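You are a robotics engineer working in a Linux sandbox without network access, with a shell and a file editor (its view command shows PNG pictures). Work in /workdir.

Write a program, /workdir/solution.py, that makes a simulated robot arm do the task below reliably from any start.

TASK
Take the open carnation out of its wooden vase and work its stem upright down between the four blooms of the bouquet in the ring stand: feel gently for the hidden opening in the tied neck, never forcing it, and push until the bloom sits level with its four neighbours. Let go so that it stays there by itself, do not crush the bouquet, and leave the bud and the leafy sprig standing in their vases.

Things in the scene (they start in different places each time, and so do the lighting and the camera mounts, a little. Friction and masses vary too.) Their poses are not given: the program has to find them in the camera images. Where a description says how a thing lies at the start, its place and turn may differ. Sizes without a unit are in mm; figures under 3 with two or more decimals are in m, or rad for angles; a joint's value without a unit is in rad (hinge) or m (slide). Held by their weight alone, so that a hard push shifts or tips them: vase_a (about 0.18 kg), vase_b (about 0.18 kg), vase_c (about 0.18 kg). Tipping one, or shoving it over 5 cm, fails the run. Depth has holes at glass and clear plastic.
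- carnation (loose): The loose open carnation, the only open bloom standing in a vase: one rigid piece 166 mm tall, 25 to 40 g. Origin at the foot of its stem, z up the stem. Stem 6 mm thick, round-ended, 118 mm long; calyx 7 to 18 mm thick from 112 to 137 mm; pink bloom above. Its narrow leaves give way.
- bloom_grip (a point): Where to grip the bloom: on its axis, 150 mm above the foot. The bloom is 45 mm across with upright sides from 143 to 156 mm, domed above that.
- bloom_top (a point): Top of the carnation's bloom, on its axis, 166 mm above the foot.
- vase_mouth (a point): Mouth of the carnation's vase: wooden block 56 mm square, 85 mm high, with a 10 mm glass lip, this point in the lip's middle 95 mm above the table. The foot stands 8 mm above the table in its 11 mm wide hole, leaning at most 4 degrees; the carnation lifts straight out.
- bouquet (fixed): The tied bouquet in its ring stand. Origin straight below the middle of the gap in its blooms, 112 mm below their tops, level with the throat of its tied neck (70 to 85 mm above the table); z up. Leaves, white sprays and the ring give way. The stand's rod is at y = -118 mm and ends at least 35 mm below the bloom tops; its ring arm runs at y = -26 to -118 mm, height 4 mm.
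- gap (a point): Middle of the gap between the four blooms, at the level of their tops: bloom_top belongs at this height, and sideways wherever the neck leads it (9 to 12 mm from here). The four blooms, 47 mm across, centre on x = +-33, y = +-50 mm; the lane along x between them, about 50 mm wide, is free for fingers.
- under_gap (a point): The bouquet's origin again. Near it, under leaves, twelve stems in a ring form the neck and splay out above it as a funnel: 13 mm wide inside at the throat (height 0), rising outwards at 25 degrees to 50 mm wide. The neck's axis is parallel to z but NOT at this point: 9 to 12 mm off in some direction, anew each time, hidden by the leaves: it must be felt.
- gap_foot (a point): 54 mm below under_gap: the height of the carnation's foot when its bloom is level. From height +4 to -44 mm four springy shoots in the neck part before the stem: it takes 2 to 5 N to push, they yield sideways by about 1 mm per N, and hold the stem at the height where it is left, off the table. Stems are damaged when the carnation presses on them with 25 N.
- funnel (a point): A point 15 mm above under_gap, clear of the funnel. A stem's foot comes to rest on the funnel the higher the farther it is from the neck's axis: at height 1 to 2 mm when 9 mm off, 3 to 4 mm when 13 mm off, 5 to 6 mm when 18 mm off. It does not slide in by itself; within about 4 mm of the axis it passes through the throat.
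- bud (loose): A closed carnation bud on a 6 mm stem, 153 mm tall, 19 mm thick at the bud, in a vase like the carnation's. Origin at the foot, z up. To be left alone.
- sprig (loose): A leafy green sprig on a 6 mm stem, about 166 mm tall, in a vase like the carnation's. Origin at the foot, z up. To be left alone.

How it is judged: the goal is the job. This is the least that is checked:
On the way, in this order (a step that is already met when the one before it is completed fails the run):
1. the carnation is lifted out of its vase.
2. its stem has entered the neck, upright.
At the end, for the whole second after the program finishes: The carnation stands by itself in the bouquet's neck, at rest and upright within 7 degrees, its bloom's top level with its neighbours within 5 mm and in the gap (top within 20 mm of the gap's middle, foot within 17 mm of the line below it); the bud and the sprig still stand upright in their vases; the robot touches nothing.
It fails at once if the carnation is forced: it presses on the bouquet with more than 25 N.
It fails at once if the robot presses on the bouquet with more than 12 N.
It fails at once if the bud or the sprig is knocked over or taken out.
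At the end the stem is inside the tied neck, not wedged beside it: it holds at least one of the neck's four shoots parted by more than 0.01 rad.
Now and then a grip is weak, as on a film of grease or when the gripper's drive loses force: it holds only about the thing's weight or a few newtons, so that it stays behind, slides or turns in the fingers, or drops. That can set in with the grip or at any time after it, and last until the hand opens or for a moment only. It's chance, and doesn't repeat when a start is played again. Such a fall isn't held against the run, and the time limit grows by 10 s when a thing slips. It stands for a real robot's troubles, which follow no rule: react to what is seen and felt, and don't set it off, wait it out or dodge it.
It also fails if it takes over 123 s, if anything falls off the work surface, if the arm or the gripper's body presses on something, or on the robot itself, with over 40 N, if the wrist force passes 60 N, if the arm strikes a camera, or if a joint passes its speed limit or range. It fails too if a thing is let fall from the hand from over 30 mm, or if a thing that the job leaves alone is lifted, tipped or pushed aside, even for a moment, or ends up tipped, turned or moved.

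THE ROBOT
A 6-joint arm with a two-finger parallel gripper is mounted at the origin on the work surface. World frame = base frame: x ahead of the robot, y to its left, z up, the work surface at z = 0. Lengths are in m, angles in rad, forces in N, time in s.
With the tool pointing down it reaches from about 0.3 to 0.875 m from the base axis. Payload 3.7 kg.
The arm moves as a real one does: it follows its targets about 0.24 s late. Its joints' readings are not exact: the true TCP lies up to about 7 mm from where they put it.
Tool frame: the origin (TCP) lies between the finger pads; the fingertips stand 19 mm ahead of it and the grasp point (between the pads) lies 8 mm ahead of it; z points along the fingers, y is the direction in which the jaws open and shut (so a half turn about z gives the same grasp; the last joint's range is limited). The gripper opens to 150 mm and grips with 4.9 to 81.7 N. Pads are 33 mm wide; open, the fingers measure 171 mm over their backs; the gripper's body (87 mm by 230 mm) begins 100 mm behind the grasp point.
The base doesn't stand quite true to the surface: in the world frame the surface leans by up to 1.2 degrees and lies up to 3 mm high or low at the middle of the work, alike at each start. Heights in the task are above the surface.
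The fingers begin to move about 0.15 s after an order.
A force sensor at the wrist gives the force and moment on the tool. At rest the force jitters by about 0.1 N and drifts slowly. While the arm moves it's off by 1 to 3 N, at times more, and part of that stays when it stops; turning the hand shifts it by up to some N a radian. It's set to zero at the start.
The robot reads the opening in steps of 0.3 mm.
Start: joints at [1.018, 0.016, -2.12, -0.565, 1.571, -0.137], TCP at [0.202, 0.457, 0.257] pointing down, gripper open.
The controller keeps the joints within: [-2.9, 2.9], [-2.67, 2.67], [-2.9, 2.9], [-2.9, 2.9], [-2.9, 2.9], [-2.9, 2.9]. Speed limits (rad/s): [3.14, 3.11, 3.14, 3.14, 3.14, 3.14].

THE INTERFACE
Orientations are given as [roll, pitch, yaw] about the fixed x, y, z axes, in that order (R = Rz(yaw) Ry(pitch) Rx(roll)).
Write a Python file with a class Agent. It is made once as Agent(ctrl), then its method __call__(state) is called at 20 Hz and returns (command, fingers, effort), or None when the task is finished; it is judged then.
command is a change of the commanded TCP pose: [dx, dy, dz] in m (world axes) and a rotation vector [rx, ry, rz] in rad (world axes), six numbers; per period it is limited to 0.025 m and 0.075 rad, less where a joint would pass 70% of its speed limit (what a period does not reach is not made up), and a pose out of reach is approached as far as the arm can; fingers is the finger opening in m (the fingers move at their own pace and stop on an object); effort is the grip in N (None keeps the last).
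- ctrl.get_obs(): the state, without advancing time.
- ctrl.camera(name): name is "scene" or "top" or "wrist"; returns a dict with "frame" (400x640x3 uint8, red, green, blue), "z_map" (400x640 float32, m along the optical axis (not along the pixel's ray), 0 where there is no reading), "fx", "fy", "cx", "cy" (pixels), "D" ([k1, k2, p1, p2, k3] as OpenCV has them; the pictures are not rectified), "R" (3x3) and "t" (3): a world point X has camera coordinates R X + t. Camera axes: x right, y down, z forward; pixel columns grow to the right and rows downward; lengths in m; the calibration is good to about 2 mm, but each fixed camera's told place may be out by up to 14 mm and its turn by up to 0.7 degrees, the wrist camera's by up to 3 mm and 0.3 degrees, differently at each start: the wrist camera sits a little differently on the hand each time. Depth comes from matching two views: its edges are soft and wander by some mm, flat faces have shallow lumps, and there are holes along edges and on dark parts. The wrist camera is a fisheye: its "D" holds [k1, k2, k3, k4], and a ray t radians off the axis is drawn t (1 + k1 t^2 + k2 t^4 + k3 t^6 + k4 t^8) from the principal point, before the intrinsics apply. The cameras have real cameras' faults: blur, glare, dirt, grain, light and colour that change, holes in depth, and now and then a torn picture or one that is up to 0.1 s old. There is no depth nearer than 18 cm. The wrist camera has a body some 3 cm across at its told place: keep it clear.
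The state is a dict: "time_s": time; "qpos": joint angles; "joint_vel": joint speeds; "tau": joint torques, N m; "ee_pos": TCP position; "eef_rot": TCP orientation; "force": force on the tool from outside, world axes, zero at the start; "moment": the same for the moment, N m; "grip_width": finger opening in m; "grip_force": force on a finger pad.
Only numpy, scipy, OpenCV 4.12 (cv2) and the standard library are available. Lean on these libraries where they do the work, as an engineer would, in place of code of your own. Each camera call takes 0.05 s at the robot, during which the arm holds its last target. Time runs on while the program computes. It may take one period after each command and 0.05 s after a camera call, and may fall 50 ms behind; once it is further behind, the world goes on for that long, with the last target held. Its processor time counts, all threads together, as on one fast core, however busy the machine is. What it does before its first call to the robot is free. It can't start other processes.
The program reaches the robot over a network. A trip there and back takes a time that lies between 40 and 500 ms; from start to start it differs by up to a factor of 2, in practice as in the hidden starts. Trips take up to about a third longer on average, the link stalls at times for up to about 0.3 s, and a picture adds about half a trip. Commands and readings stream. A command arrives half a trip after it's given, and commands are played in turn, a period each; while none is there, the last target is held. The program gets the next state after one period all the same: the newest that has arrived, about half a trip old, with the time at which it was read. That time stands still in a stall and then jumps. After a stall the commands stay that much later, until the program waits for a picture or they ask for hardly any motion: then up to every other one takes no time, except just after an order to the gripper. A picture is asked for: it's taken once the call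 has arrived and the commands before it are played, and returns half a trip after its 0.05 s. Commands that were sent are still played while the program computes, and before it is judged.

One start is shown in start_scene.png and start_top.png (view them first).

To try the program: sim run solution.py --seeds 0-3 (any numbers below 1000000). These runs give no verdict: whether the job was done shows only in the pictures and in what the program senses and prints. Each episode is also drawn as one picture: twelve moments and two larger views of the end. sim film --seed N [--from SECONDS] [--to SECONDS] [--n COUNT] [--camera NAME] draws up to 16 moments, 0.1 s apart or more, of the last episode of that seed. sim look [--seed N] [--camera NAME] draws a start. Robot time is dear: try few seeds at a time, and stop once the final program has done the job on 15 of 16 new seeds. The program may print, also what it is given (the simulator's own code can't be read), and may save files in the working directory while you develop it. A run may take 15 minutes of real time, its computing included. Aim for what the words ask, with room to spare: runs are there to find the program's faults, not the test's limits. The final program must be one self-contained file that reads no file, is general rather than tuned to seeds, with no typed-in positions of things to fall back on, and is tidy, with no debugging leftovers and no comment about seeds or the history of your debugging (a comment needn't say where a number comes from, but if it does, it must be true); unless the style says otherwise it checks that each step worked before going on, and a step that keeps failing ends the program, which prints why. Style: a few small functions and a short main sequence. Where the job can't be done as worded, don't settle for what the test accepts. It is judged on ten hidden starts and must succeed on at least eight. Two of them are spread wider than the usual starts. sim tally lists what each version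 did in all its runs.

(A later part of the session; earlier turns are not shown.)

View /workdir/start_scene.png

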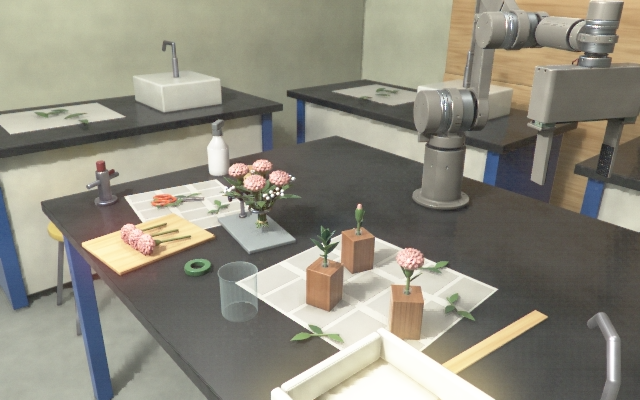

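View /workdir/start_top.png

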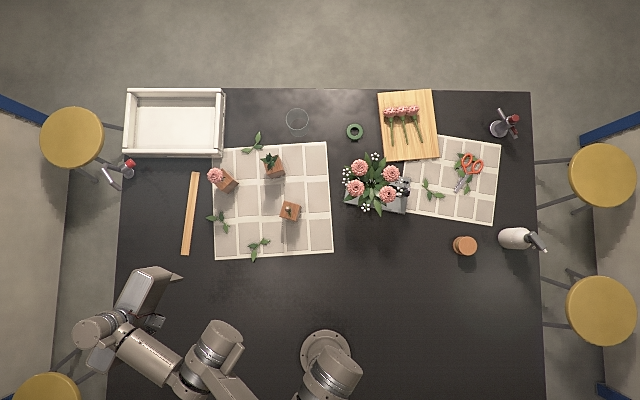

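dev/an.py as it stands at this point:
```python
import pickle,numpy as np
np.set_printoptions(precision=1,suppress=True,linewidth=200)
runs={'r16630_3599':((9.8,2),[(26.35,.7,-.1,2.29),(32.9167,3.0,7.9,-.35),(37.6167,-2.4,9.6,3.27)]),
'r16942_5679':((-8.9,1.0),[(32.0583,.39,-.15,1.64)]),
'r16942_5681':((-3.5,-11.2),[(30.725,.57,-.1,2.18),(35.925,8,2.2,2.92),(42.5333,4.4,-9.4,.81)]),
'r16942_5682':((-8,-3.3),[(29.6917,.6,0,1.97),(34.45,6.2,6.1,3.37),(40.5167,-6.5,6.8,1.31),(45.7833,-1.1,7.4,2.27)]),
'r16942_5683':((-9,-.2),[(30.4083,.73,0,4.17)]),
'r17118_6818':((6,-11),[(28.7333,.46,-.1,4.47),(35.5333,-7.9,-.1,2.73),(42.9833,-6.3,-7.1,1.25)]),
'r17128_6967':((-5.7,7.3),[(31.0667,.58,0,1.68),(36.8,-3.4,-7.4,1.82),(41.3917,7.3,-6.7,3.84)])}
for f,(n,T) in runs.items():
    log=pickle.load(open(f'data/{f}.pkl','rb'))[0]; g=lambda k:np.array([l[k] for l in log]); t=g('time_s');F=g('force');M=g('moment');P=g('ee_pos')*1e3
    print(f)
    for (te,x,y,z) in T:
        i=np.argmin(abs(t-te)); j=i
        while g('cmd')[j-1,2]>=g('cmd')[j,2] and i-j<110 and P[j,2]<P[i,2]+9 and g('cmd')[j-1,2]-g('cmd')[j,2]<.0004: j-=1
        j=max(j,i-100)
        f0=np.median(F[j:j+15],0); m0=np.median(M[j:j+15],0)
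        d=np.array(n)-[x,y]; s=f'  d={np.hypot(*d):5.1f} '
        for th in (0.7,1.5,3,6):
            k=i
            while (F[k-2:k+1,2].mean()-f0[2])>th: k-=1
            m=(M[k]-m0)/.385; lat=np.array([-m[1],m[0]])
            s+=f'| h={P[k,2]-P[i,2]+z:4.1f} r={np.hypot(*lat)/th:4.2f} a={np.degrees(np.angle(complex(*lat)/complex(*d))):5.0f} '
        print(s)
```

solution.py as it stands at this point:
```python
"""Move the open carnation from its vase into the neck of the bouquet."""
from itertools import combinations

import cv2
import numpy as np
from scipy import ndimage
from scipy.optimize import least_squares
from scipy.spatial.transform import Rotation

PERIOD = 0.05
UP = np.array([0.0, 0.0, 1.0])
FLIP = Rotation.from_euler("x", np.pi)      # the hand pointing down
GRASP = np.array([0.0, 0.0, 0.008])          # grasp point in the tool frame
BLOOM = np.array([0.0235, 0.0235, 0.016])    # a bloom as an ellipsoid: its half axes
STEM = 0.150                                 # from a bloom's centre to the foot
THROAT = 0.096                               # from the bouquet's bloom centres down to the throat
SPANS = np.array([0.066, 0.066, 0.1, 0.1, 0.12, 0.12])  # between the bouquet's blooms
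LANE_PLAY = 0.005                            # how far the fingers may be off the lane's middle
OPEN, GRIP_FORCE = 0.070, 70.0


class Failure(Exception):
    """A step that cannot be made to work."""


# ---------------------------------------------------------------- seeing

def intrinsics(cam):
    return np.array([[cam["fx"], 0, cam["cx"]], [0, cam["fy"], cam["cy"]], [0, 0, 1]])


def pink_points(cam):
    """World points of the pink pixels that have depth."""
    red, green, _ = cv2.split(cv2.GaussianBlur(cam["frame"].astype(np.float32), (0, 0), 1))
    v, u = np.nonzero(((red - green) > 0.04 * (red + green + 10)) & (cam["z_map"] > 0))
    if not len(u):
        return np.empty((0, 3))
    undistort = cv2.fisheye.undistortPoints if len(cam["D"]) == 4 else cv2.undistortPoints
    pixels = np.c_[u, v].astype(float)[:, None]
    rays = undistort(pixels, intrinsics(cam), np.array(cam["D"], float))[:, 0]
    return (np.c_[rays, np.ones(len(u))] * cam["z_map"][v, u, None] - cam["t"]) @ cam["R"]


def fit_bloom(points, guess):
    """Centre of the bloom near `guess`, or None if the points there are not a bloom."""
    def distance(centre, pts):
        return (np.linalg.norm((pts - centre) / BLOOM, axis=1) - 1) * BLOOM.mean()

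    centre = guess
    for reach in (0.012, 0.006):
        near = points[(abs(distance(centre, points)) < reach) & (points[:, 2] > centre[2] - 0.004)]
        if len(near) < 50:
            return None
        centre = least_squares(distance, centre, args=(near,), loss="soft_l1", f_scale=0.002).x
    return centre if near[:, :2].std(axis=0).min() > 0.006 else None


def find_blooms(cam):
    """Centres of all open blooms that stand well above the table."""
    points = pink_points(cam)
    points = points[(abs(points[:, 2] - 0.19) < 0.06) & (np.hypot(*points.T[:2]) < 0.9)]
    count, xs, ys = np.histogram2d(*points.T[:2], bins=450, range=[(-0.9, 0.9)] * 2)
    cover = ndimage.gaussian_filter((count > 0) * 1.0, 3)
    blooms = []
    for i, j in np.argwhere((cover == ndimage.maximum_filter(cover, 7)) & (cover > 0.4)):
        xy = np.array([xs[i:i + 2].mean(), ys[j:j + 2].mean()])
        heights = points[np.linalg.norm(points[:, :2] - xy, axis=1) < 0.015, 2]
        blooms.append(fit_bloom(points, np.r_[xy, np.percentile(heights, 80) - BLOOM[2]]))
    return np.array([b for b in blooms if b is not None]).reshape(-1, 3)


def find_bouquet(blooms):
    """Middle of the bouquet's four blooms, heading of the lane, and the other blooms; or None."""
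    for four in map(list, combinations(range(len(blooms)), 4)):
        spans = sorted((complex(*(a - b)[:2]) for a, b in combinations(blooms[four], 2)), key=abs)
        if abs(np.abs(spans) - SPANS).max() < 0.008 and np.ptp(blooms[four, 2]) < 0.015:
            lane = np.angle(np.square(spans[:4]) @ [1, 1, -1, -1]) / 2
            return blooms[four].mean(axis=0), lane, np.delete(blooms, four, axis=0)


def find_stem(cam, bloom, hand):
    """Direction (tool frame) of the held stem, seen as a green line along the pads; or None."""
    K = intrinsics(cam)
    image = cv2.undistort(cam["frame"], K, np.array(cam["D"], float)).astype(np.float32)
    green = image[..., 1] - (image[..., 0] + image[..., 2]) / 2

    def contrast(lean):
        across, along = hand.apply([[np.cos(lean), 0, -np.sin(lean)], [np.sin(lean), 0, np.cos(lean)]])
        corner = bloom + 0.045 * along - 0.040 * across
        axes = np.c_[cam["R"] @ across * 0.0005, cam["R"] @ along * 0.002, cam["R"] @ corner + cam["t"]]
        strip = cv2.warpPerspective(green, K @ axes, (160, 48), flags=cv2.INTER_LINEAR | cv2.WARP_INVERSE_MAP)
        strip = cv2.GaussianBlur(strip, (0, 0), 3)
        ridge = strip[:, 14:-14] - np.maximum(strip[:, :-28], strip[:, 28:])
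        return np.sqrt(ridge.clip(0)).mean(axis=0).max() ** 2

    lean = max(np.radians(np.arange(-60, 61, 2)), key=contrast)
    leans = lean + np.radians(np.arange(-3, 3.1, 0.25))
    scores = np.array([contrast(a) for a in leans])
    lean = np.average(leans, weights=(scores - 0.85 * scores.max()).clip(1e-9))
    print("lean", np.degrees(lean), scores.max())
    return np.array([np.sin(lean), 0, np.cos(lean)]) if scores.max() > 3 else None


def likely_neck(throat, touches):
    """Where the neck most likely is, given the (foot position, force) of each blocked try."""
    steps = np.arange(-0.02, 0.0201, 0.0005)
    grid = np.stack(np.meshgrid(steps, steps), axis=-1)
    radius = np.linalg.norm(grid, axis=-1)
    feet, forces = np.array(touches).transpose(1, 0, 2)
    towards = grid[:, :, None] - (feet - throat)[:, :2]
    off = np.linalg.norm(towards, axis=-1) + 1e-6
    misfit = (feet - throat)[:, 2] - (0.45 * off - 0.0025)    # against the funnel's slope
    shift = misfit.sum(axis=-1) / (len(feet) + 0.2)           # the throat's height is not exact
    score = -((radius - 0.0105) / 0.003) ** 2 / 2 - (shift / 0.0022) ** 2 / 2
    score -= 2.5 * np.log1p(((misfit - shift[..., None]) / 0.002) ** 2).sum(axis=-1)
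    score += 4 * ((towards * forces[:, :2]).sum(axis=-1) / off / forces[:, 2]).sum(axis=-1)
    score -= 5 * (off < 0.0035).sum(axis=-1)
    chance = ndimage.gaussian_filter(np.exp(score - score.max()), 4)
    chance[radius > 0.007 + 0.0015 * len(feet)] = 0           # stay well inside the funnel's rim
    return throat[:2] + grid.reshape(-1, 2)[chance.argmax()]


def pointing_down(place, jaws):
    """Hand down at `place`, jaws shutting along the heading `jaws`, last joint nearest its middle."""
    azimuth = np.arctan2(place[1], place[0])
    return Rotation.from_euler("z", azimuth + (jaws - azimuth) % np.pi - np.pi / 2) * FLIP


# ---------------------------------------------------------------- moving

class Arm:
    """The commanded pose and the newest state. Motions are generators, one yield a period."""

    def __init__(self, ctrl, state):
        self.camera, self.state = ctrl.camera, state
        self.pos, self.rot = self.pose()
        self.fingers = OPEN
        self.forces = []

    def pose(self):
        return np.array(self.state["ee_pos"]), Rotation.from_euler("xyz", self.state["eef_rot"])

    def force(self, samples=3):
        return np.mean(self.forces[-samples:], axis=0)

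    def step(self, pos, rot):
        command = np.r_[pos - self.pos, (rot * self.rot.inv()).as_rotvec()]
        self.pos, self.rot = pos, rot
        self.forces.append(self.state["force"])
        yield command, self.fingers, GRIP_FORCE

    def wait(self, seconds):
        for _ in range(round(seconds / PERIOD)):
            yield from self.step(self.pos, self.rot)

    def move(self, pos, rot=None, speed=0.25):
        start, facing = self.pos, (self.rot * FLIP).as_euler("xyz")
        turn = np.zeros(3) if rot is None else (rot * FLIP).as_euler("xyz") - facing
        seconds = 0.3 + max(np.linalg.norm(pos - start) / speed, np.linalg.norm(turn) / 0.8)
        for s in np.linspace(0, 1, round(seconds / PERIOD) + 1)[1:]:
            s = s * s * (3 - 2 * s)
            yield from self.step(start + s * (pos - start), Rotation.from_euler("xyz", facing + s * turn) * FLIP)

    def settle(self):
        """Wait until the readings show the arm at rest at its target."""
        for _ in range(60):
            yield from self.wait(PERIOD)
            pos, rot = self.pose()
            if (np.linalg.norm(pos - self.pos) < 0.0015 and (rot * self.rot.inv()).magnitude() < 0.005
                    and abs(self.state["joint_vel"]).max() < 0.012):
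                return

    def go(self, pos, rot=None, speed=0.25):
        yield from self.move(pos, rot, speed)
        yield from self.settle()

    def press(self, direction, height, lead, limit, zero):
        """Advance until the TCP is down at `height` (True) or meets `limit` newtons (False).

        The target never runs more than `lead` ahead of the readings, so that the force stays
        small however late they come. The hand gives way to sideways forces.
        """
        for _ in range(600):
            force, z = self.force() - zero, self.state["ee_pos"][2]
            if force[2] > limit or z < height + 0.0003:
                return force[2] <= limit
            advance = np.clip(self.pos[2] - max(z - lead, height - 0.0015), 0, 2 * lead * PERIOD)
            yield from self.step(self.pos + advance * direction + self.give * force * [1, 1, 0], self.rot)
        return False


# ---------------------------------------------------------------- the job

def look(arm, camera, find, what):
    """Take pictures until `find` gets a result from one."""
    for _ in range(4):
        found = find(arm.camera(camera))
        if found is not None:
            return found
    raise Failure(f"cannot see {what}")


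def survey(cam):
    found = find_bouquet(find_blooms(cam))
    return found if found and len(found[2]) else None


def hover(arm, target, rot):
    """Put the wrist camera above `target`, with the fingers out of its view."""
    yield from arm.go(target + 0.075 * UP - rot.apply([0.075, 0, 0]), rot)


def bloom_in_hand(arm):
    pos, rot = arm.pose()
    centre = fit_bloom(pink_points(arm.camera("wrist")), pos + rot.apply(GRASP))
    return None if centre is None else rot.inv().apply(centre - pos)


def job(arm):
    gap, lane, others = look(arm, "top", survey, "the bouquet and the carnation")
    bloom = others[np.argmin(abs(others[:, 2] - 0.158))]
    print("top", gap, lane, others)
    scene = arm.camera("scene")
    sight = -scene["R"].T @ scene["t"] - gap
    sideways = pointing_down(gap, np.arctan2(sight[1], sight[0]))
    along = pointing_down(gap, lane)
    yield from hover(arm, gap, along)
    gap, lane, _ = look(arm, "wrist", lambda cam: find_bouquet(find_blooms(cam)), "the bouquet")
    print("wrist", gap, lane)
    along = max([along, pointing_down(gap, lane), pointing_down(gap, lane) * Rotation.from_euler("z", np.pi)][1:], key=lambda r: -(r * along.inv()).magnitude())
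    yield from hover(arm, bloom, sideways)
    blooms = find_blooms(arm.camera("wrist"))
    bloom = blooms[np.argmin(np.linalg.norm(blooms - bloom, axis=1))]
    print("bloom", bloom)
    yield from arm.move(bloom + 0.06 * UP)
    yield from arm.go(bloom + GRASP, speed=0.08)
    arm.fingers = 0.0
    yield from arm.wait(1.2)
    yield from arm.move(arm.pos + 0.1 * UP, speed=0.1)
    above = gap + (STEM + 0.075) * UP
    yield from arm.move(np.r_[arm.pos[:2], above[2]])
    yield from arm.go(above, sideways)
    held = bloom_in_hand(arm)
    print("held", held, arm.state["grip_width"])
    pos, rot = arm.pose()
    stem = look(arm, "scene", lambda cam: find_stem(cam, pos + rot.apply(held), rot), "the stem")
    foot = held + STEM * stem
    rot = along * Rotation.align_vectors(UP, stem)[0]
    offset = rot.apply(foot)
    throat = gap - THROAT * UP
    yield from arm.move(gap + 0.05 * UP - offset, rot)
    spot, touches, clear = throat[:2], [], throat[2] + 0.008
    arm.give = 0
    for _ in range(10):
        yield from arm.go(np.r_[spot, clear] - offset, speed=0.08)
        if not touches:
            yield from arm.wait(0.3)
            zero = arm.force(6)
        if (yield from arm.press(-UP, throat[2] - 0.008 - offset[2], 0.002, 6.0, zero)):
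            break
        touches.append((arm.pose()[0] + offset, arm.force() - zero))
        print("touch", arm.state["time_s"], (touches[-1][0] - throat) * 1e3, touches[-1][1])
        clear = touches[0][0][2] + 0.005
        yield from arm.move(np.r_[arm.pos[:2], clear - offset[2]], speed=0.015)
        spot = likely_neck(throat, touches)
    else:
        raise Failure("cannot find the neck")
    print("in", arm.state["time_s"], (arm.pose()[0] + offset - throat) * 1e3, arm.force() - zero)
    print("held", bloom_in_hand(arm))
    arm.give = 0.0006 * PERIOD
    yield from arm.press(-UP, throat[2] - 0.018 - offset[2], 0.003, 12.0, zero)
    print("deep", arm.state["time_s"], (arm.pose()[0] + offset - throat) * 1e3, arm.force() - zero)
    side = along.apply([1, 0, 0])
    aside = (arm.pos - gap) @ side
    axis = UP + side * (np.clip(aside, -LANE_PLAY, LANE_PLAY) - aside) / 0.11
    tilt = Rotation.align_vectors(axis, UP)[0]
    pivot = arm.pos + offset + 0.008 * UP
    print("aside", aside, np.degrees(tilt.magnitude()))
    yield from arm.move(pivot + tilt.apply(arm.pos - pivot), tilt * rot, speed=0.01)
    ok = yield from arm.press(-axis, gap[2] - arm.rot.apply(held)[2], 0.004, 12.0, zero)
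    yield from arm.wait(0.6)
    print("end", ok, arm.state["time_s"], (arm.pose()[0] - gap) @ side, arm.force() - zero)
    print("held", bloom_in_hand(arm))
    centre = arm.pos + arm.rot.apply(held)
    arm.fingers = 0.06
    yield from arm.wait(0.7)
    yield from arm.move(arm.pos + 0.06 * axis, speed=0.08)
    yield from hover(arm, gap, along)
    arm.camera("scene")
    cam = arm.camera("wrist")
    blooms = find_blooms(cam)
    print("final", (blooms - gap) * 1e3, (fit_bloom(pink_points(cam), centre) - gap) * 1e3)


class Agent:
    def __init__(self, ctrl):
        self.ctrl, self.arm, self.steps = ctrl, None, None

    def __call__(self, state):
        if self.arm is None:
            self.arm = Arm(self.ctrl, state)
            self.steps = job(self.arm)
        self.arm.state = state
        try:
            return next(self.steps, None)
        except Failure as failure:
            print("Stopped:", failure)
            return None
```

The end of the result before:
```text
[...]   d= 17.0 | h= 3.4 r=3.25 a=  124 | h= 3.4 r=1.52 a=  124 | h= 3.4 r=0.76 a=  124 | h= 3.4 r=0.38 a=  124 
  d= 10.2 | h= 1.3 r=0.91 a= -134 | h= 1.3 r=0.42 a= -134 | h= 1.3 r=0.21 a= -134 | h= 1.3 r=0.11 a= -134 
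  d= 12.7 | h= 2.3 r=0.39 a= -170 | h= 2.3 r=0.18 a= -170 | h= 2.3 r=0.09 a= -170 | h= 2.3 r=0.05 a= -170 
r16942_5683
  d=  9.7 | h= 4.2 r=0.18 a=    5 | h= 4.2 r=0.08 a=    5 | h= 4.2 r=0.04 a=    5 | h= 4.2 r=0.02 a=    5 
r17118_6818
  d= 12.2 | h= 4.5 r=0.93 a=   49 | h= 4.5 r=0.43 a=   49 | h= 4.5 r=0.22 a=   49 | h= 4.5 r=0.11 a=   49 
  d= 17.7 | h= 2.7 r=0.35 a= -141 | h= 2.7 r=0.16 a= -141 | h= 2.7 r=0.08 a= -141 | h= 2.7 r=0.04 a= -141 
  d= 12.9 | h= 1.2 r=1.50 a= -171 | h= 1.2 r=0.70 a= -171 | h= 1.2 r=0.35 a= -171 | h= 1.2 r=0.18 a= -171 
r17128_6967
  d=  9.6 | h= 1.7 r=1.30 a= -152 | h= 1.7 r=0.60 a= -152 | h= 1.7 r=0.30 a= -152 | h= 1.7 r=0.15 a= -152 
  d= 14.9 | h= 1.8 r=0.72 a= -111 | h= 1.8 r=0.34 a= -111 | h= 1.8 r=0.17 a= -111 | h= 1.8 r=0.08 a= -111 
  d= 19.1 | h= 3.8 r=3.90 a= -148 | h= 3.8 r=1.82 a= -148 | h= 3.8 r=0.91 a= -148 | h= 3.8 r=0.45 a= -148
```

```bash
cd /workdir; python3 - <<'E'
s=open('dev/an.py').read()
a=s.index("        while g('cmd')"); b=s.index("        f0=")
s=s[:a]+"        j=i-int(np.argmax(P[i-140:i,2][::-1]>P[i,2]+(8-z if abs(x)<1 else T[0][3]+5-z)-0.6))\n        j=j+2\n"+s[b:]
s=s.replace("j:j+15","j-6:j+6")
open('dev/an.py','w').write(s)
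E
python3 dev/an.py
```

```text
r16630_3599
  d=  9.3 | h= 2.9 r=0.30 a=  149 | h= 2.8 r=0.17 a=  145 | h= 2.6 r=0.14 a=  158 | h= 2.3 r=0.07 a=   86 
  d=  9.0 | h= 3.6 r=0.15 a=   -5 | h= 3.2 r=0.18 a=    6 | h= 0.2 r=0.58 a=  -33 | h=-0.2 r=0.31 a=  -52 
  d= 14.4 | h= 4.4 r=0.41 a=   43 | h= 4.1 r=0.40 a=   43 | h= 3.7 r=0.53 a=   48 | h= 3.3 r=0.29 a=   45 
r16942_5679
  d=  9.4 | h= 2.1 r=0.57 a=  -29 | h= 2.0 r=0.54 a=  -24 | h= 1.9 r=0.42 a=  -22 | h= 1.7 r=0.46 a=  -20 
r16942_5681
  d= 11.8 | h= 3.0 r=0.25 a= -164 | h= 2.8 r=0.24 a=  151 | h= 2.5 r=0.21 a=  136 | h= 2.2 r=0.06 a=  152 
  d= 17.7 | h= 5.7 r=0.28 a=  -10 | h= 3.9 r=0.65 a=   58 | h= 3.6 r=0.43 a=   11 | h= 3.0 r=0.53 a=  -23 
  d=  8.1 | h= 1.2 r=0.49 a=  -17 | h= 1.1 r=0.39 a=  -15 | h= 1.0 r=0.37 a=  -15 | h= 0.8 r=0.35 a=  -15 
r16942_5682
  d=  9.2 | h= 4.7 r=0.31 a=  150 | h= 2.5 r=0.70 a= -149 | h= 2.3 r=0.37 a= -177 | h= 2.1 r=0.13 a= -155 
  d= 17.0 | h= 4.9 r=0.41 a=   50 | h= 4.2 r=0.54 a=   26 | h= 3.8 r=0.56 a=  -19 | h= 3.4 r=0.49 a=  -32 
  d= 10.2 | h= 2.7 r=0.28 a=   43 | h= 2.4 r=0.39 a=   52 | h= 1.9 r=0.34 a=   47 | h= 1.4 r=0.26 a=   48 
  d= 12.7 | h= 3.7 r=0.45 a=  -53 | h= 3.5 r=0.34 a=  -50 | h= 3.2 r=0.26 a=  -40 | h= 2.3 r=0.24 a=  -28 
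r16942_5683
  d=  9.7 | h= 4.8 r=0.16 a=    3 | h= 4.7 r=0.22 a=   -9 | h= 4.5 r=0.07 a=   -3 | h= 4.2 r=0.01 a=  138 
r17118_6818
  d= 12.2 | h= 5.0 r=0.40 a= -123 | h= 4.9 r=0.35 a= -127 | h= 4.8 r=0.38 a= -126 | h= 4.5 r=0.37 a= -126 
  d= 17.7 | h= 4.1 r=0.33 a=   15 | h= 3.9 r=0.33 a=   19 | h= 3.5 r=0.41 a=   17 | h= 2.8 r=0.35 a=   12 
  d= 12.9 | h= 2.1 r=0.59 a=  -19 | h= 2.0 r=0.49 a=   -6 | h= 1.7 r=0.41 a=   -1 | h= 1.3 r=0.38 a=    3 
r17128_6967
  d=  9.6 | h= 3.0 r=1.26 a=  176 | h= 2.3 r=0.60 a=  155 | h= 2.0 r=0.46 a= -173 | h= 1.7 r=0.09 a=  116 
  d= 14.9 | h= 5.3 r=0.26 a=  -12 | h= 4.9 r=0.29 a=  -16 | h= 2.4 r=0.76 a=  -45 | h= 2.0 r=0.38 a=  -49 
  d= 19.1 | h= 5.3 r=0.46 a= -108 | h= 4.2 r=0.49 a=  -34 | h= 4.1 r=0.37 a=   -7 | h= 3.8 r=0.44 a=   14
```

```bash
cd /workdir; cat > dev/v4.py <<'E'
import sys,glob,pickle; sys.path.insert(0,'.')
import solution as S
from solution import *
np.set_printoptions(precision=2,suppress=True,linewidth=200)
T=[]
for f in sorted(glob.glob('data/r1*')):
    log,pics=pickle.load(open(f,'rb'))
    gf=np.array([l['grip_force'] for l in log]); w=np.array([l['grip_width'] for l in log]); k=np.nonzero(gf>30)[0]
    print(f,'min gf',gf[k[0]:k[-1]].min())
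    for tag,n,c,st in pics:
        if n=='scene' and st['ee_pos'][2]>0.35:
            R=Rotation.from_euler('xyz',st['eef_rot']); b=st['ee_pos']+R.apply(GRASP)
            find_stem(c,b,R); print('  none:',end=''); find_stem(c,b+R.apply([.09,0,0]),R)
            p=intrinsics(c)@(c['R']@(b-0.07*UP)+c['t']); u,v=(p[:2]/p[2]).astype(int)
            T.append(cv2.resize(c['frame'][v-55:v+55,u-30:u+30,::-1],None,fx=3,fy=3,interpolation=cv2.INTER_CUBIC))
        if n=='top' or (n=='scene' and st['time_s']<1):
            B=find_blooms(c); g=cv2.GaussianBlur(c['frame'].astype('f4'),(0,0),2); o=[]
            for b in B:
                p=intrinsics(c)@(c['R']@(b+.008*UP)+c['t']); u,v=(p[:2]/p[2]).astype(int); r,gg,bb=g[v,u]; o.append((r-gg)/(r+gg))
            print('  ',n,np.array(o),find_bouquet(B) is not None)
cv2.imwrite('pics/a.png',np.hstack(T))
E
python3 dev/v4.py
```

View /workdir/pics/a.png

```text
data/r16630_3599.pkl min gf 49.99586890313395
   top [0.14 0.11 0.11 0.13 0.12] True
lean -1.1101307121007769 11.662075
  none:lean -59.93123687685902 0.7280142
data/r16630_3602.pkl min gf 49.99460614504642
   top [0.18 0.22 0.19 0.19 0.19] True
lean -1.844956812767271 17.750605
  none:lean -60.907002918465714 0.45980594
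data/r16942_5679.pkl min gf 69.99465078362846
   top [0.18 0.22 0.19 0.19 0.19] True
   scene [0.12 0.11 0.11 0.12 0.1 ] False
lean 1.5023652519822646 17.778307
  none:lean -53.21179377301088 0.44849005
data/r16942_5681.pkl min gf 69.99661352047042
   top [0.17 0.16 0.17 0.17 0.13] True
   scene [0.12 0.12 0.13 0.12 0.1 ] True
lean 0.6328800494068082 23.101883
  none:lean -62.569391308509324 1.0558724
data/r16942_5682.pkl min gf 69.9890882584441
   top [0.18 0.2  0.18 0.16 0.18] True
   scene [0.12 0.15 0.15 0.15 0.15] True
lean 0.9108448260045396 5.0459375
  none:lean -30.310975864160483 0.21958466
data/r16942_5683.pkl min gf 69.99389383044672
   top [0.13 0.12 0.12 0.12 0.11] True
   scene [0.12 0.12 0.11 0.12 0.13] True
lean 0.709969733155317 17.107235
  none:lean -8.10756388333072 2.3189707
data/r17118_6818.pkl min gf 69.9477948135609
   top [0.06 0.2  0.21 0.24 0.18 0.2 ] True
   scene [0.17 0.17 0.16 0.16 0.17] True
lean -0.49862058462633907 6.708958
  none:lean -45.95714343589932 1.5004534
data/r17128_6967.pkl min gf 62.1566283876809
   top [0.18 0.18 0.18 0.18 0.18] True
   scene [0.04 0.14 0.14 0.14 0.13 0.14] True
lean 0.23392798970057385 16.401014
  none:lean -56.904195147038315 0.5265386
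```

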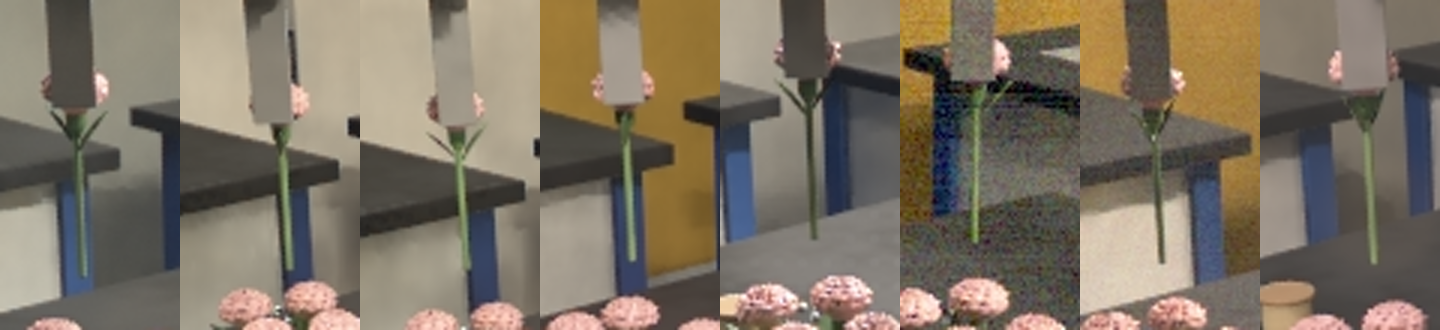

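```bash
cd /workdir; cat > solution.py <<'E'
"""Move the open carnation from its vase into the neck of the bouquet.

The cameras find the blooms and the lean of the held stem. The neck is found by touch: the
foot is set down lightly, and the height and sideways push of each stop tell where to try
next. Lengths are in m; a bloom's position is its centre, which is where it is gripped.
"""
from itertools import combinations
from types import SimpleNamespace

import cv2
import numpy as np
from scipy import ndimage
from scipy.optimize import least_squares
from scipy.signal import fftconvolve
from scipy.spatial.transform import Rotation
from scipy.special import expit

PERIOD = 0.05
UP = np.array([0.0, 0.0, 1.0])
FLIP = Rotation.from_euler("x", np.pi)      # the hand pointing down
GRASP = np.array([0.0, 0.0, 0.008])         # grasp point, tool frame
SENSOR = np.array([0.0, 0.0, -0.23])        # force sensor, tool frame
BLOOM = np.array([0.0235, 0.0235, 0.016])   # half axes of a bloom taken as an ellipsoid
STEM = 0.150                                # from the carnation's bloom down to its foot
THROAT = 0.096                              # from the bouquet's blooms down to the throat
SPANS = np.array([0.066, 0.066, 0.1, 0.1, 0.12, 0.12])  # between the bouquet's four blooms
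LANE_PLAY = 0.005                           # how far the fingers may be off the lane's middle
LEVEL = 0.0025                              # height error accepted at the end
OPEN, GRIP_FORCE = 0.066, 70.0


class Failure(Exception):
    """A step that cannot be made to work."""


class Dropped(Exception):
    """The fingers have lost the bloom."""


# ---------------------------------------------------------------- seeing

def intrinsics(cam):
    return np.array([[cam["fx"], 0, cam["cx"]], [0, cam["fy"], cam["cy"]], [0, 0, 1]])


def pink_points(cam):
    """World points of the pinkish pixels that have depth, and how pink each one is."""
    red, green, _ = cv2.split(cv2.GaussianBlur(cam["frame"].astype(np.float32), (0, 0), 1))
    pink = (red - green) / (red + green + 10)
    v, u = np.nonzero((pink > 0.04) & (cam["z_map"] > 0))
    if not len(u):
        return np.empty((0, 3)), np.empty(0)
    undistort = cv2.fisheye.undistortPoints if len(cam["D"]) == 4 else cv2.undistortPoints
    rays = undistort(np.c_[u, v].astype(float)[:, None], intrinsics(cam), np.array(cam["D"], float))
    points = np.c_[rays[:, 0], np.ones(len(u))] * cam["z_map"][v, u, None]
    return (points - cam["t"]) @ cam["R"], pink[v, u]


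def fit_bloom(points, guess):
    """The bloom near `guess`, or None if the points there are not a bloom."""
    def distance(centre, pts):
        return (np.linalg.norm((pts - centre) / BLOOM, axis=1) - 1) * BLOOM.mean()

    centre = guess
    for reach in (0.014, 0.009, 0.006):
        near = points[(abs(distance(centre, points)) < reach) & (points[:, 2] > centre[2] - 0.004)]
        if len(near) < 50:
            return None
        centre = least_squares(distance, centre, args=(near,), loss="soft_l1", f_scale=0.002).x
    return centre if near[:, :2].std(axis=0).min() > 0.006 else None


def find_blooms(cam):
    """All open blooms that stand well above the table, the pinkest first."""
    points, pink = pink_points(cam)
    keep = (abs(points[:, 2] - 0.2) < 0.07) & (np.hypot(*points.T[:2]) < 0.9)
    points, pink = points[keep], pink[keep]
    count, xs, ys = np.histogram2d(*points.T[:2], bins=450, range=[(-0.9, 0.9)] * 2)
    cover = ndimage.gaussian_filter((count > 0) * 1.0, 3)
    found = []
    for i, j in np.argwhere((cover == ndimage.maximum_filter(cover, 7)) & (cover > 0.4)):
        xy = np.array([xs[i:i + 2].mean(), ys[j:j + 2].mean()])
        top = np.linalg.norm(points[:, :2] - xy, axis=1) < 0.015
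        bloom = fit_bloom(points, np.r_[xy, np.percentile(points[top, 2], 80) - BLOOM[2]])
        if bloom is not None:
            found.append((-pink[top].mean(), *bloom))
    return np.reshape(sorted(found), (-1, 4))[:, 1:]


def find_bouquet(cam, loose=0):
    """Middle of the four blooms, heading of their lane, and at least `loose` other blooms."""
    blooms = find_blooms(cam)
    for four in map(list, combinations(range(len(blooms)), 4)):
        spans = sorted((complex(*(a - b)[:2]) for a, b in combinations(blooms[four], 2)), key=abs)
        if abs(np.abs(spans) - SPANS).max() < 0.008 and len(blooms) >= 4 + loose:
            lane = np.angle(np.square(spans[:4]) @ [1, 1, -1, -1]) / 2
            return blooms[four].mean(axis=0), lane, np.delete(blooms, four, axis=0)


def find_bloom_over(cam, place):
    """The bloom that stands over `place`, or None."""
    points, _ = pink_points(cam)
    over = (np.linalg.norm(points[:, :2] - place[:2], axis=1) < 0.02) & (points[:, 2] > place[2] - 0.02)
    if over.sum() < 30:
        return None
    top = points[over & (points[:, 2] >= np.median(points[over, 2]))].mean(axis=0)
    bloom = fit_bloom(points, top - BLOOM[2] * UP)
    return bloom if bloom is not None and np.linalg.norm((bloom - place)[:2]) < 0.03 else None


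def find_stem(cam, bloom, hand):
    """Direction (tool frame) of the held stem, a green line parallel to the pads; or None."""
    K = intrinsics(cam)
    image = cv2.undistort(cam["frame"], K, np.array(cam["D"], float)).astype(np.float32)
    green = (image[..., 1] - (image[..., 0] + image[..., 2]) / 2) / (image.mean(axis=2) + 30)

    def contrast(lean):
        across, along = (hand * Rotation.from_euler("y", lean)).apply([[1, 0, 0], [0, 0, 1]])
        corner = bloom + 0.045 * along - 0.040 * across
        plane = cam["R"] @ np.c_[across * 0.0005, along * 0.002, corner] + np.outer(cam["t"], UP)
        strip = cv2.warpPerspective(green, K @ plane, (160, 48), flags=cv2.WARP_INVERSE_MAP + cv2.INTER_LINEAR)
        strip = cv2.GaussianBlur(strip, (0, 0), 3)
        ridge = strip[:, 14:-14] - np.maximum(strip[:, :-28], strip[:, 28:])
        return np.sqrt(ridge.clip(0)).mean(axis=0).max() ** 2

    leans = np.radians(np.arange(-25, 25.1, 0.5))
    scores = np.array([contrast(lean) for lean in leans])
    if scores.max() < 2.5 * np.median(scores) + 0.005:
        return None
    lean = np.average(leans, weights=(scores - 0.85 * scores.max()).clip(0))
    return np.array([np.sin(lean), 0, np.cos(lean)])


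def look(arm, cameras, find):
    """Take the named pictures in turn until `find` gets a result from one; else None."""
    for name in cameras:
        found = find(arm.camera(name))
        if found is not None:
            return found


def need(found, what):
    if found is None:
        raise Failure(f"cannot see {what}")
    return found


# ---------------------------------------------------------------- feeling

def next_try(touches):
    """Where to set the foot down next, from the gap's middle, after the given (place, force) stops."""
    steps = np.arange(-0.04, 0.0401, 0.0005)
    grid = np.stack(np.meshgrid(steps, steps), axis=-1)
    radius = np.linalg.norm(grid, axis=-1)
    belief = np.exp(-((radius - 0.0105) / 0.0028) ** 2 / 2)     # where the neck's axis may be
    for place, force in touches:
        towards = grid - place[:2]
        off = np.linalg.norm(towards, axis=-1) + 1e-6
        belief *= 0.01 + expit((off - 0.005) / 0.0008)          # it did not pass the throat
        belief *= 0.3 + np.exp(-((place[2] + 0.0007 - 0.25 * off) / 0.0012) ** 2 / 2)  # farther is higher
        belief *= 1.0 + np.exp(7 * (towards @ force[:2]) / off / np.linalg.norm(force)).clip(0, 15)  # inwards
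    payoff = expit((0.0045 - radius) / 0.0008) - 2 * expit((radius - 0.022) / 0.001)  # in, or off the rim
    gain = fftconvolve(belief, payoff, mode="same")
    return grid.reshape(-1, 2)[np.where(radius < 0.016, gain, -np.inf).argmax()]


# ---------------------------------------------------------------- moving

def pointing_down(jaws, near):
    """The hand pointing down with its jaws shutting along heading `jaws`, its yaw near `near`."""
    return Rotation.from_euler("z", near + (jaws - near) % np.pi - np.pi / 2) * FLIP


class Arm:
    """The commanded pose and the newest state. Motions are generators, one yield a period."""

    def __init__(self, ctrl, state):
        self.camera, self.state = ctrl.camera, state
        self.pos, self.rot = self.pose()
        self.fingers, self.holding = OPEN, False
        self.bloom, self.stem = GRASP, UP       # the carnation in the tool frame
        self.wrenches, self.zero = [], np.zeros(6)

    def pose(self):
        return np.array(self.state["ee_pos"]), Rotation.from_euler("xyz", self.state["eef_rot"])

    def to_foot(self):
        return self.rot.apply(self.bloom + STEM * self.stem)

    def force(self):
        """Force on the foot; across the stem it is taken from the moment, which is less noisy."""
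        force, moment = np.split(np.mean(self.wrenches[-3:], axis=0) - self.zero, 2)
        lever = self.to_foot() - self.rot.apply(SENSOR)
        return (np.cross(moment, lever) + lever * (force @ lever)) / (lever @ lever)

    def step(self, pos, rot):
        if self.holding and self.state["grip_width"] < 0.03:
            self.holding = False
            raise Dropped
        command = np.r_[pos - self.pos, (rot * self.rot.inv()).as_rotvec()]
        self.pos, self.rot = pos, rot
        self.wrenches.append(np.r_[self.state["force"], self.state["moment"]])
        yield command, self.fingers, GRIP_FORCE

    def wait(self, seconds):
        for _ in range(round(seconds / PERIOD)):
            yield from self.step(self.pos, self.rot)

    def until(self, condition, seconds):
        """Hold still until `condition` is met; False if that takes over `seconds`."""
        for _ in range(round(seconds / PERIOD)):
            yield from self.wait(PERIOD)
            if condition():
                return True
        return False

    def tare(self):
        yield from self.wait(0.3)
        self.zero = np.mean(self.wrenches[-5:], axis=0)

    def move(self, pos, rot=None, speed=0.25):
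        start, facing = self.pos, (self.rot * FLIP).as_euler("xyz")
        turn = np.zeros(3) if rot is None else (rot * FLIP).as_euler("xyz") - facing
        seconds = 0.3 + max(np.linalg.norm(pos - start) / speed, np.linalg.norm(turn) / 0.9)
        for s in np.linspace(0, 1, round(seconds / PERIOD) + 1)[1:]:
            s = s * s * (3 - 2 * s)
            yield from self.step(start + s * (pos - start), Rotation.from_euler("xyz", facing + s * turn) * FLIP)

    def go(self, pos, rot=None, speed=0.25):
        """Move, and wait until the readings show the arm there and at rest."""
        def there():
            return np.linalg.norm(self.pose()[0] - pos) < 0.0015 and abs(self.state["joint_vel"]).max() < 0.015

        yield from self.move(pos, rot, speed)
        if not (yield from self.until(there, 3.0)) and np.linalg.norm(self.pose()[0] - pos) > 0.004:
            raise Failure("the arm does not reach its target")

    def press(self, height, lead, limit, free=np.eye(3)[:2]):
        """Push along the stem until the TCP is down at `height`; False if over `limit` N stop it.

        The target never runs more than `lead` ahead of the readings, so the force stays small
        however late they come. The hand gives way to side forces in the directions `free`.
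        """
        for _ in range(round(25 / PERIOD)):
            force, z = self.force(), self.state["ee_pos"][2]
            if force[2] > limit or z < height + 0.7 * lead and self.pos[2] < height + 0.0001:
                return force[2] <= limit
            advance = np.clip(self.pos[2] - max(z - lead, height), 0, 2 * lead * PERIOD)
            side = free @ force
            give = 0.0007 * PERIOD * (side - side.clip(-0.2, 0.2)) @ free
            yield from self.step(self.pos + advance * self.rot.apply(self.stem) + give, self.rot)
        return False

    def grip(self):
        """Shut the fingers; True if they hold a bloom with full force."""
        self.fingers, self.bloom, self.stem = 0.0, GRASP, UP
        firm = yield from self.until(lambda: self.state["grip_force"] > 0.7 * GRIP_FORCE, 2.0)
        yield from self.tare()
        self.holding = firm and abs(self.state["grip_width"] - 0.045) < 0.006
        return self.holding

    def release(self):
        """Open the fingers and draw them straight back."""
        self.fingers, self.holding = OPEN, False
        if not (yield from self.until(lambda: self.state["grip_width"] > OPEN - 0.005, 3.0)):
            raise Failure("the fingers do not open")
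        yield from self.move(self.pos - self.rot.apply([0, 0, 0.06]), speed=0.1)

    def renew_grip(self):
        """Take a fresh hold, too briefly for the standing carnation to topple."""
        self.fingers = OPEN
        yield from self.wait(0.15)
        self.fingers = 0.0
        yield from self.wait(1.2)


# ---------------------------------------------------------------- the job

def hover(arm, place, rot):
    """Put the wrist camera above `place`, with the fingers out of its view."""
    yield from arm.go(place + 0.08 * UP - rot.apply([0.075, 0, 0]), rot)


def reach(arm, bloom, rot):
    """Bring the open fingers down around a bloom."""
    yield from arm.move(np.r_[bloom[:2], max(arm.pos[2], bloom[2] + 0.06)], rot)
    yield from arm.go(bloom - rot.apply(GRASP), speed=0.08)


def see_held(arm):
    """The bloom in the tool frame, or None if it is not about where it was."""
    pos, rot = arm.pose()
    bloom = look(arm, ["wrist"] * 2, lambda cam: fit_bloom(pink_points(cam)[0], pos + rot.apply(arm.bloom)))
    return None if bloom is None else rot.inv().apply(bloom - pos)


def has_slid(arm):
    yield from arm.wait(0.4)
    bloom = see_held(arm)
    return bloom is None or np.linalg.norm(bloom - arm.bloom) > 0.0035


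def survey(arm):
    """Find the carnation and the bouquet, and the hand's turns for working on them."""
    found = look(arm, ["top", "top", "scene"] * 2, lambda cam: find_bouquet(cam, loose=1))
    gap, lane, others = need(found, "the bouquet and the carnation")
    azimuth = np.arctan2(gap[1], gap[0])
    sight = arm.camera("scene")["R"][2]
    sideways = pointing_down(np.arctan2(sight[1], sight[0]), azimuth)
    yield from hover(arm, gap, pointing_down(lane, azimuth))
    gap, lane, _ = need(look(arm, ["wrist"] * 4, find_bouquet), "the bouquet from close by")
    along = pointing_down(lane, (arm.rot * FLIP).as_euler("xyz")[2])
    return SimpleNamespace(vase=others[0], gap=gap, throat=gap - THROAT * UP, touches=[],
                           along=along, across=along.apply([1, 0, 0]), sideways=sideways)


def pick(arm, site):
    """Grip the bloom, make sure that the grip bears a push, and lift the stem out of the vase."""
    for _ in range(3):
        yield from hover(arm, site.vase, site.sideways)
        bloom = look(arm, ["wrist"] * 3, lambda cam: find_bloom_over(cam, site.vase))
        yield from reach(arm, need(bloom, "the carnation in its vase"), site.sideways)
        try:
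            if (yield from arm.grip()) and not (yield from arm.press(arm.pos[2] - 0.006, 0.0018, 5.0)):
                yield from arm.move(arm.pos + 0.1 * UP, speed=0.1)
                yield from arm.go(np.r_[arm.pos[:2], site.gap[2] + STEM + 0.06])
                return
        except Dropped:
            pass
        print("The grip did not hold; gripping again.")
        yield from arm.release()
    raise Failure("cannot get a firm grip on the carnation")


def line_up(arm, site):
    """Measure how the carnation lies in the hand, then hold it upright over the gap."""
    yield from arm.go(site.gap + (STEM + 0.07) * UP, site.sideways, speed=0.2)
    arm.bloom = need(see_held(arm), "the bloom between the fingers")
    pos, rot = arm.pose()
    stem = look(arm, ["scene"] * 3, lambda cam: find_stem(cam, pos + rot.apply(arm.bloom), rot))
    arm.stem = UP if stem is None else stem
    upright = site.along * Rotation.align_vectors(UP, arm.stem)[0]
    yield from arm.move(site.gap + 0.04 * UP - upright.apply(arm.bloom + STEM * arm.stem), upright)


def feel_for_neck(arm, site):
    """Set the foot down lightly here and there until the hand sinks past the throat's level."""
    level = site.throat - arm.to_foot()     # the TCP when the foot is at under_gap
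    for _ in range(12):
        clear = max([0.0075] + [place[2] + 0.004 for place, _ in site.touches]) if site.touches else 0.010
        spot = level + np.r_[next_try(site.touches), clear]
        if arm.pos[2] < spot[2]:
            yield from arm.move(np.r_[arm.pos[:2], spot[2]], speed=0.02)
        else:
            yield from arm.move(spot + 0.1 * UP)
        yield from arm.go(spot, speed=0.08)
        yield from arm.tare()
        if (yield from arm.press(level[2] - 0.005, 0.0019, 5.0)):
            return
        site.touches.append((np.r_[spot[:2], arm.pose()[0][2]] - level, arm.force()))
    raise Failure("cannot feel the opening of the neck")


def enter_neck(arm, site):
    """Get the stem far enough into the neck to stand by itself."""
    for _ in range(3):
        yield from line_up(arm, site)
        yield from feel_for_neck(arm, site)
        if not (yield from has_slid(arm)):
            break
        print("The bloom slid in the fingers; taking a fresh hold.")
        yield from arm.renew_grip()
        yield from arm.move(arm.pos + 0.02 * UP, speed=0.03)
    else:
        raise Failure("the bloom keeps sliding in the fingers")
    if not (yield from arm.press(site.throat[2] - 0.022 - arm.to_foot()[2], 0.003, 9.0)):
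        raise Failure("the stem jams in the throat")
    if (yield from has_slid(arm)):
        yield from arm.renew_grip()


def push_level(arm, site):
    """Push until the bloom is level, leaning just enough to keep the fingers off its neighbours."""
    aside = (arm.pos - site.gap) @ site.across
    pivot = np.r_[(arm.pos + arm.to_foot())[:2], site.throat[2] - 0.012]
    lean = site.across * (aside.clip(-LANE_PLAY, LANE_PLAY) - aside) / (site.gap - pivot + GRASP)[2]
    tilt = Rotation.align_vectors(UP + lean, UP)[0]
    yield from arm.move(pivot + tilt.apply(arm.pos - pivot), tilt * arm.rot, speed=0.01)
    height = site.gap[2] - arm.rot.apply(arm.bloom)[2]
    if arm.pos[2] < height:
        yield from arm.go(np.r_[arm.pos[:2], height], speed=0.01)
    elif not (yield from arm.press(height, 0.003, 9.0, free=site.along.apply([[0, 1, 0]]))):
        print("The push met too much resistance and was stopped.")


def let_go(arm, site):
    """Release the carnation and see where its bloom stands."""
    yield from arm.release()
    yield from hover(arm, site.gap, site.along)
    bloom = look(arm, ["wrist"] * 3, lambda cam: find_bloom_over(cam, site.gap))
    return need(bloom, "the carnation standing in the bouquet")


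def adjust(arm, site, bloom):
    """Grip the standing carnation again from the middle of the lane and bring it level."""
    aside = (bloom - site.gap) @ site.across
    yield from reach(arm, bloom + (aside.clip(-LANE_PLAY, LANE_PLAY) - aside) * site.across, site.along)
    if (yield from arm.grip()):
        yield from push_level(arm, site)


def attempt(steps):
    try:
        yield from steps
    except Dropped:
        print("The carnation slipped out of the fingers.")


def insert(arm, site):
    yield from enter_neck(arm, site)
    yield from push_level(arm, site)


def job(arm):
    site = yield from survey(arm)
    yield from pick(arm, site)
    yield from attempt(insert(arm, site))
    for tries_left in (2, 1, 0):
        bloom = yield from let_go(arm, site)
        error = bloom[2] - site.gap[2]
        if abs(error) < LEVEL:
            print(f"Done: the bloom stands {error * 1000:+.1f} mm from level.")
            return
        if tries_left:
            yield from attempt(adjust(arm, site, bloom))
    raise Failure(f"the bloom stays {error * 1000:+.1f} mm from level")


class Agent:
    def __init__(self, ctrl):
        self.ctrl, self.arm, self.steps = ctrl, None, None

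    def __call__(self, state):
        if self.arm is None:
            self.arm = Arm(self.ctrl, state)
            self.steps = job(self.arm)
        self.arm.state = state
        try:
            return next(self.steps, None)
        except Failure as failure:
            print(f"Stopped: {failure}.")
            return None
E
cat > dev/trace.txt <<'E'

def _trace():
    g = globals(); S = {}
    def gen(name, post):
        f = g[name]
        def w(arm, *a, **k):
            r = yield from f(arm, *a, **k)
            print(f"{arm.state['time_s']:6.1f} {name}", post(arm, r, *a)); return r
        g[name] = w
    mm = lambda x: np.round(np.asarray(x) * 1e3, 1)
    foot = lambda arm, site: (mm(arm.pose()[0] + arm.to_foot() - site.throat).tolist(), arm.force().round(1).tolist())
    gen('survey', lambda arm, r: (mm(r.gap).tolist(), mm(r.vase).tolist(), np.degrees((r.along*FLIP).as_euler('xyz')[2]).round().item()))
    gen('pick', lambda arm, r, s: '')
    gen('line_up', lambda arm, r, s: (mm(arm.bloom).tolist(), round(float(np.degrees(arm.stem[0])), 2)))
    gen('feel_for_neck', lambda arm, r, s: ([(mm(p).tolist(), f.round(1).tolist()) for p, f in s.touches], 'IN', foot(arm, s)))
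    gen('enter_neck', lambda arm, r, s: foot(arm, s))
    gen('push_level', lambda arm, r, s: (foot(arm, s), 'aside', mm((arm.pos - s.gap) @ s.across).item()))
    gen('let_go', lambda arm, r, s: mm(r - s.gap).tolist())
    sh = g['see_held']
    def see(arm):
        r = sh(arm); print('        held', None if r is None else mm(r - arm.bloom)); return r
    g['see_held'] = see
_trace()
E
cat > dev/t2.py <<'E'
import sys,glob,pickle,time; sys.path.insert(0,'.')
import solution as S
from solution import *
np.set_printoptions(precision=1,suppress=True,linewidth=200)
src=open('solution.py').read().replace("    if scores.max() < 2.5","    print('   sc %.4f med %.4f'%(scores.max(),np.median(scores)),end=' ')\n    if scores.max() < 2.5"); G={}; exec(src,G)
for f in sorted(glob.glob('data/r1*')):
    log,pics=pickle.load(open(f,'rb')); gap=None
    for tag,n,c,st in pics:
        if n=='scene' and st['ee_pos'][2]>0.35:
            R=Rotation.from_euler('xyz',st['eef_rot']); b=st['ee_pos']+R.apply(GRASP); t=time.time()
            r=G['find_stem'](c,b,R); print(r is not None and np.degrees(r[0]),time.time()-t); print(G['find_stem'](c,b+R.apply([.09,0,0]),R))
        if n=='top': print(f,find_bouquet(c,1)[2]*1e3)
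        if n=='wrist' and gap is None: gap=find_bouquet(c)[0]
    r=find_bloom_over(pics[-1][2],gap); print(' final',r is not None and (r-gap)*1e3, 'empty:',find_bloom_over([p for p in pics if p[1]=='wrist'][0][2],gap))
# search replay with a rough model
rng=np.random.default_rng(0); N=[];D=[]
for k in range(150):
    a=rng.uniform(0,6.28); n=rng.uniform(.009,.012)*np.array([np.cos(a),np.sin(a)])+rng.normal(0,.0015,2); T=[]; z0=rng.normal(0,.0007)
    for i in range(15):
        s=next_try(T); d=np.linalg.norm(n-s); D.append(d)
        if d<.0045: break
        an=np.arctan2(*(n-s)[::-1])+(rng.normal(0,.6) if rng.random()>(.5 if .008<d<.0125 else .05) else rng.uniform(1.5,4.8))
        T.append((np.r_[s,z0-.0007+.25*d+rng.normal(0,.001)],np.r_[2*np.cos(an),2*np.sin(an),5]))
    N.append(i+1)
t=time.time();print(next_try([])*1e3,np.bincount(N),np.percentile(D,[90,99,100])*1e3,time.time()-t)
E
python3 dev/t2.py
```

```text
data/r16630_3599.pkl [[518.5 191.1 147.6]]
Traceback (most recent call last):
  File "/workdir/dev/t2.py", line 13, in <module>
    if n=='wrist' and gap is None: gap=find_bouquet(c)[0]
                                       ~~~~~~~~~~~~~~~^^^
TypeError: 'NoneType' object is not subscriptable
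```

```bash
cd /workdir; cat > dev/t3.py <<'E'
import sys,glob,pickle,time; sys.path.insert(0,'.')
from solution import *
np.set_printoptions(precision=1,suppress=True,linewidth=200)
log,pics=pickle.load(open('data/r16630_3599.pkl','rb'))
c=[p for p in pics if p[1]=='wrist'][0][2]
print(find_blooms(c)*1e3)
cv2.imwrite('pics/a.png',cv2.resize(c['frame'][100:300,200:440,::-1],None,fx=3,fy=3))
E
python3 dev/t3.py; python3 - <<'E'
import pickle
log,pics=pickle.load(open('/workdir/data/r16630_3599.pkl','rb')); print([(p[0],p[1]) for p in pics])
E
```

View /workdir/pics/a.png

```text
[[ 498.5 -100.4  176.7]
 [ 555.8  -71.9  176.5]
 [ 598.8 -158.9  177.7]]
[('0.0', 'top'), ('4.7', 'wrist'), ('8.0', 'wrist'), ('17.0', 'wrist'), ('17.0', 'scene'), ('46.9', 'wrist'), ('59.5', 'wrist'), ('63.5', 'scene'), ('63.5', 'wrist')]
```

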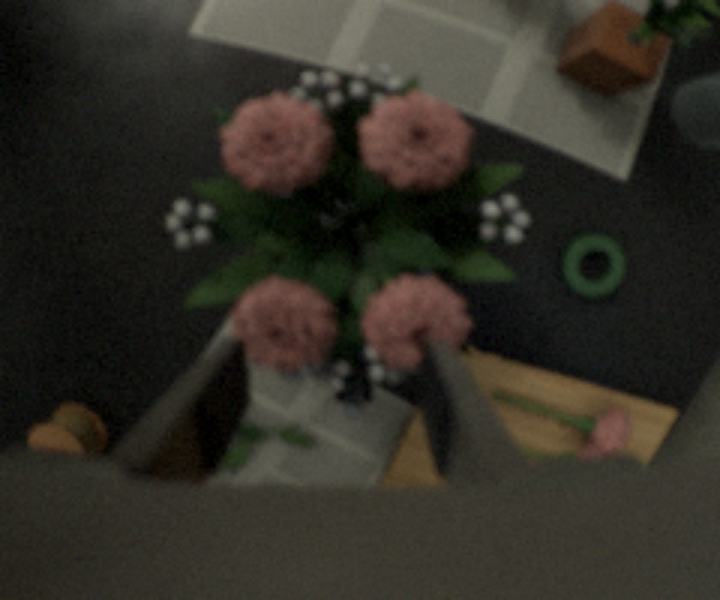

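```bash
cd /workdir; sed -i 's/abs(points\[:, 2\] - 0.2) < 0.07/abs(points[:, 2] - 0.175) < 0.05/; s/rot.apply(\[0.075, 0, 0\])/rot.apply([0.1, 0, 0])/' solution.py; python3 dev/t2.py
```

```text
data/r16630_3599.pkl [[518.5 191.1 147.6]]
   sc 0.0977 med 0.0067 -1.0269714857137877 0.04136514663696289
   sc 0.0009 med 0.0003 None
 final [ 7.2  0.2 -1.4] empty: None
data/r16630_3602.pkl [[693.4  94.9 164.7]]
   sc 0.1172 med 0.0071 -1.8960243098717748 0.052224159240722656
   sc 0.0024 med 0.0003 None
 final False empty: None
data/r16942_5679.pkl [[693.4  94.9 164.7]]
   sc 0.1097 med 0.0073 1.1616630309660143 0.04014730453491211
   sc 0.0007 med 0.0005 None
 final [-8.4  0.1 -1.4] empty: None
data/r16942_5681.pkl [[633.5 272.7 157.1]]
   sc 0.1497 med 0.0109 0.5060668133364836 0.04230141639709473
   sc 0.0018 med 0.0003 None
 final [ -6.6 -12.2  -1.7] empty: None
data/r16942_5682.pkl [[630.  131.5 140.2]]
   sc 0.0575 med 0.0059 0.6942406640546697 0.041751861572265625
   sc 0.0004 med 0.0002 None
 final [-8.7 -2.  -1.4] empty: None
data/r16942_5683.pkl [[624.5 230.4 142.4]]
   sc 0.1076 med 0.0158 0.8548796715767157 0.04313778877258301
   sc 0.0239 med 0.0171 None
 final [-11.7  -0.4  -1.1] empty: None
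data/r17118_6818.pkl [[ 537.5  192.7  147.1]
 [ 447.1 -603.6  176.8]]
   sc 0.0614 med 0.0072 0.26187038549507863 0.04468488693237305
   sc 0.0052 med 0.0031 None
 final [ 6.8 -4.2 -1.6] empty: None
data/r17128_6967.pkl [[472.2 209.9 149.8]]
   sc 0.1069 med 0.0069 0.24422318560381434 0.04337644577026367
   sc 0.0005 med 0.0001 None
 final [-8.4 11.8 -1.9] empty: None
[5.5 0. ] [ 0  7 57 41 28 12  4  1] [16.4 19.6 21.6] 0.0068759918212890625
```

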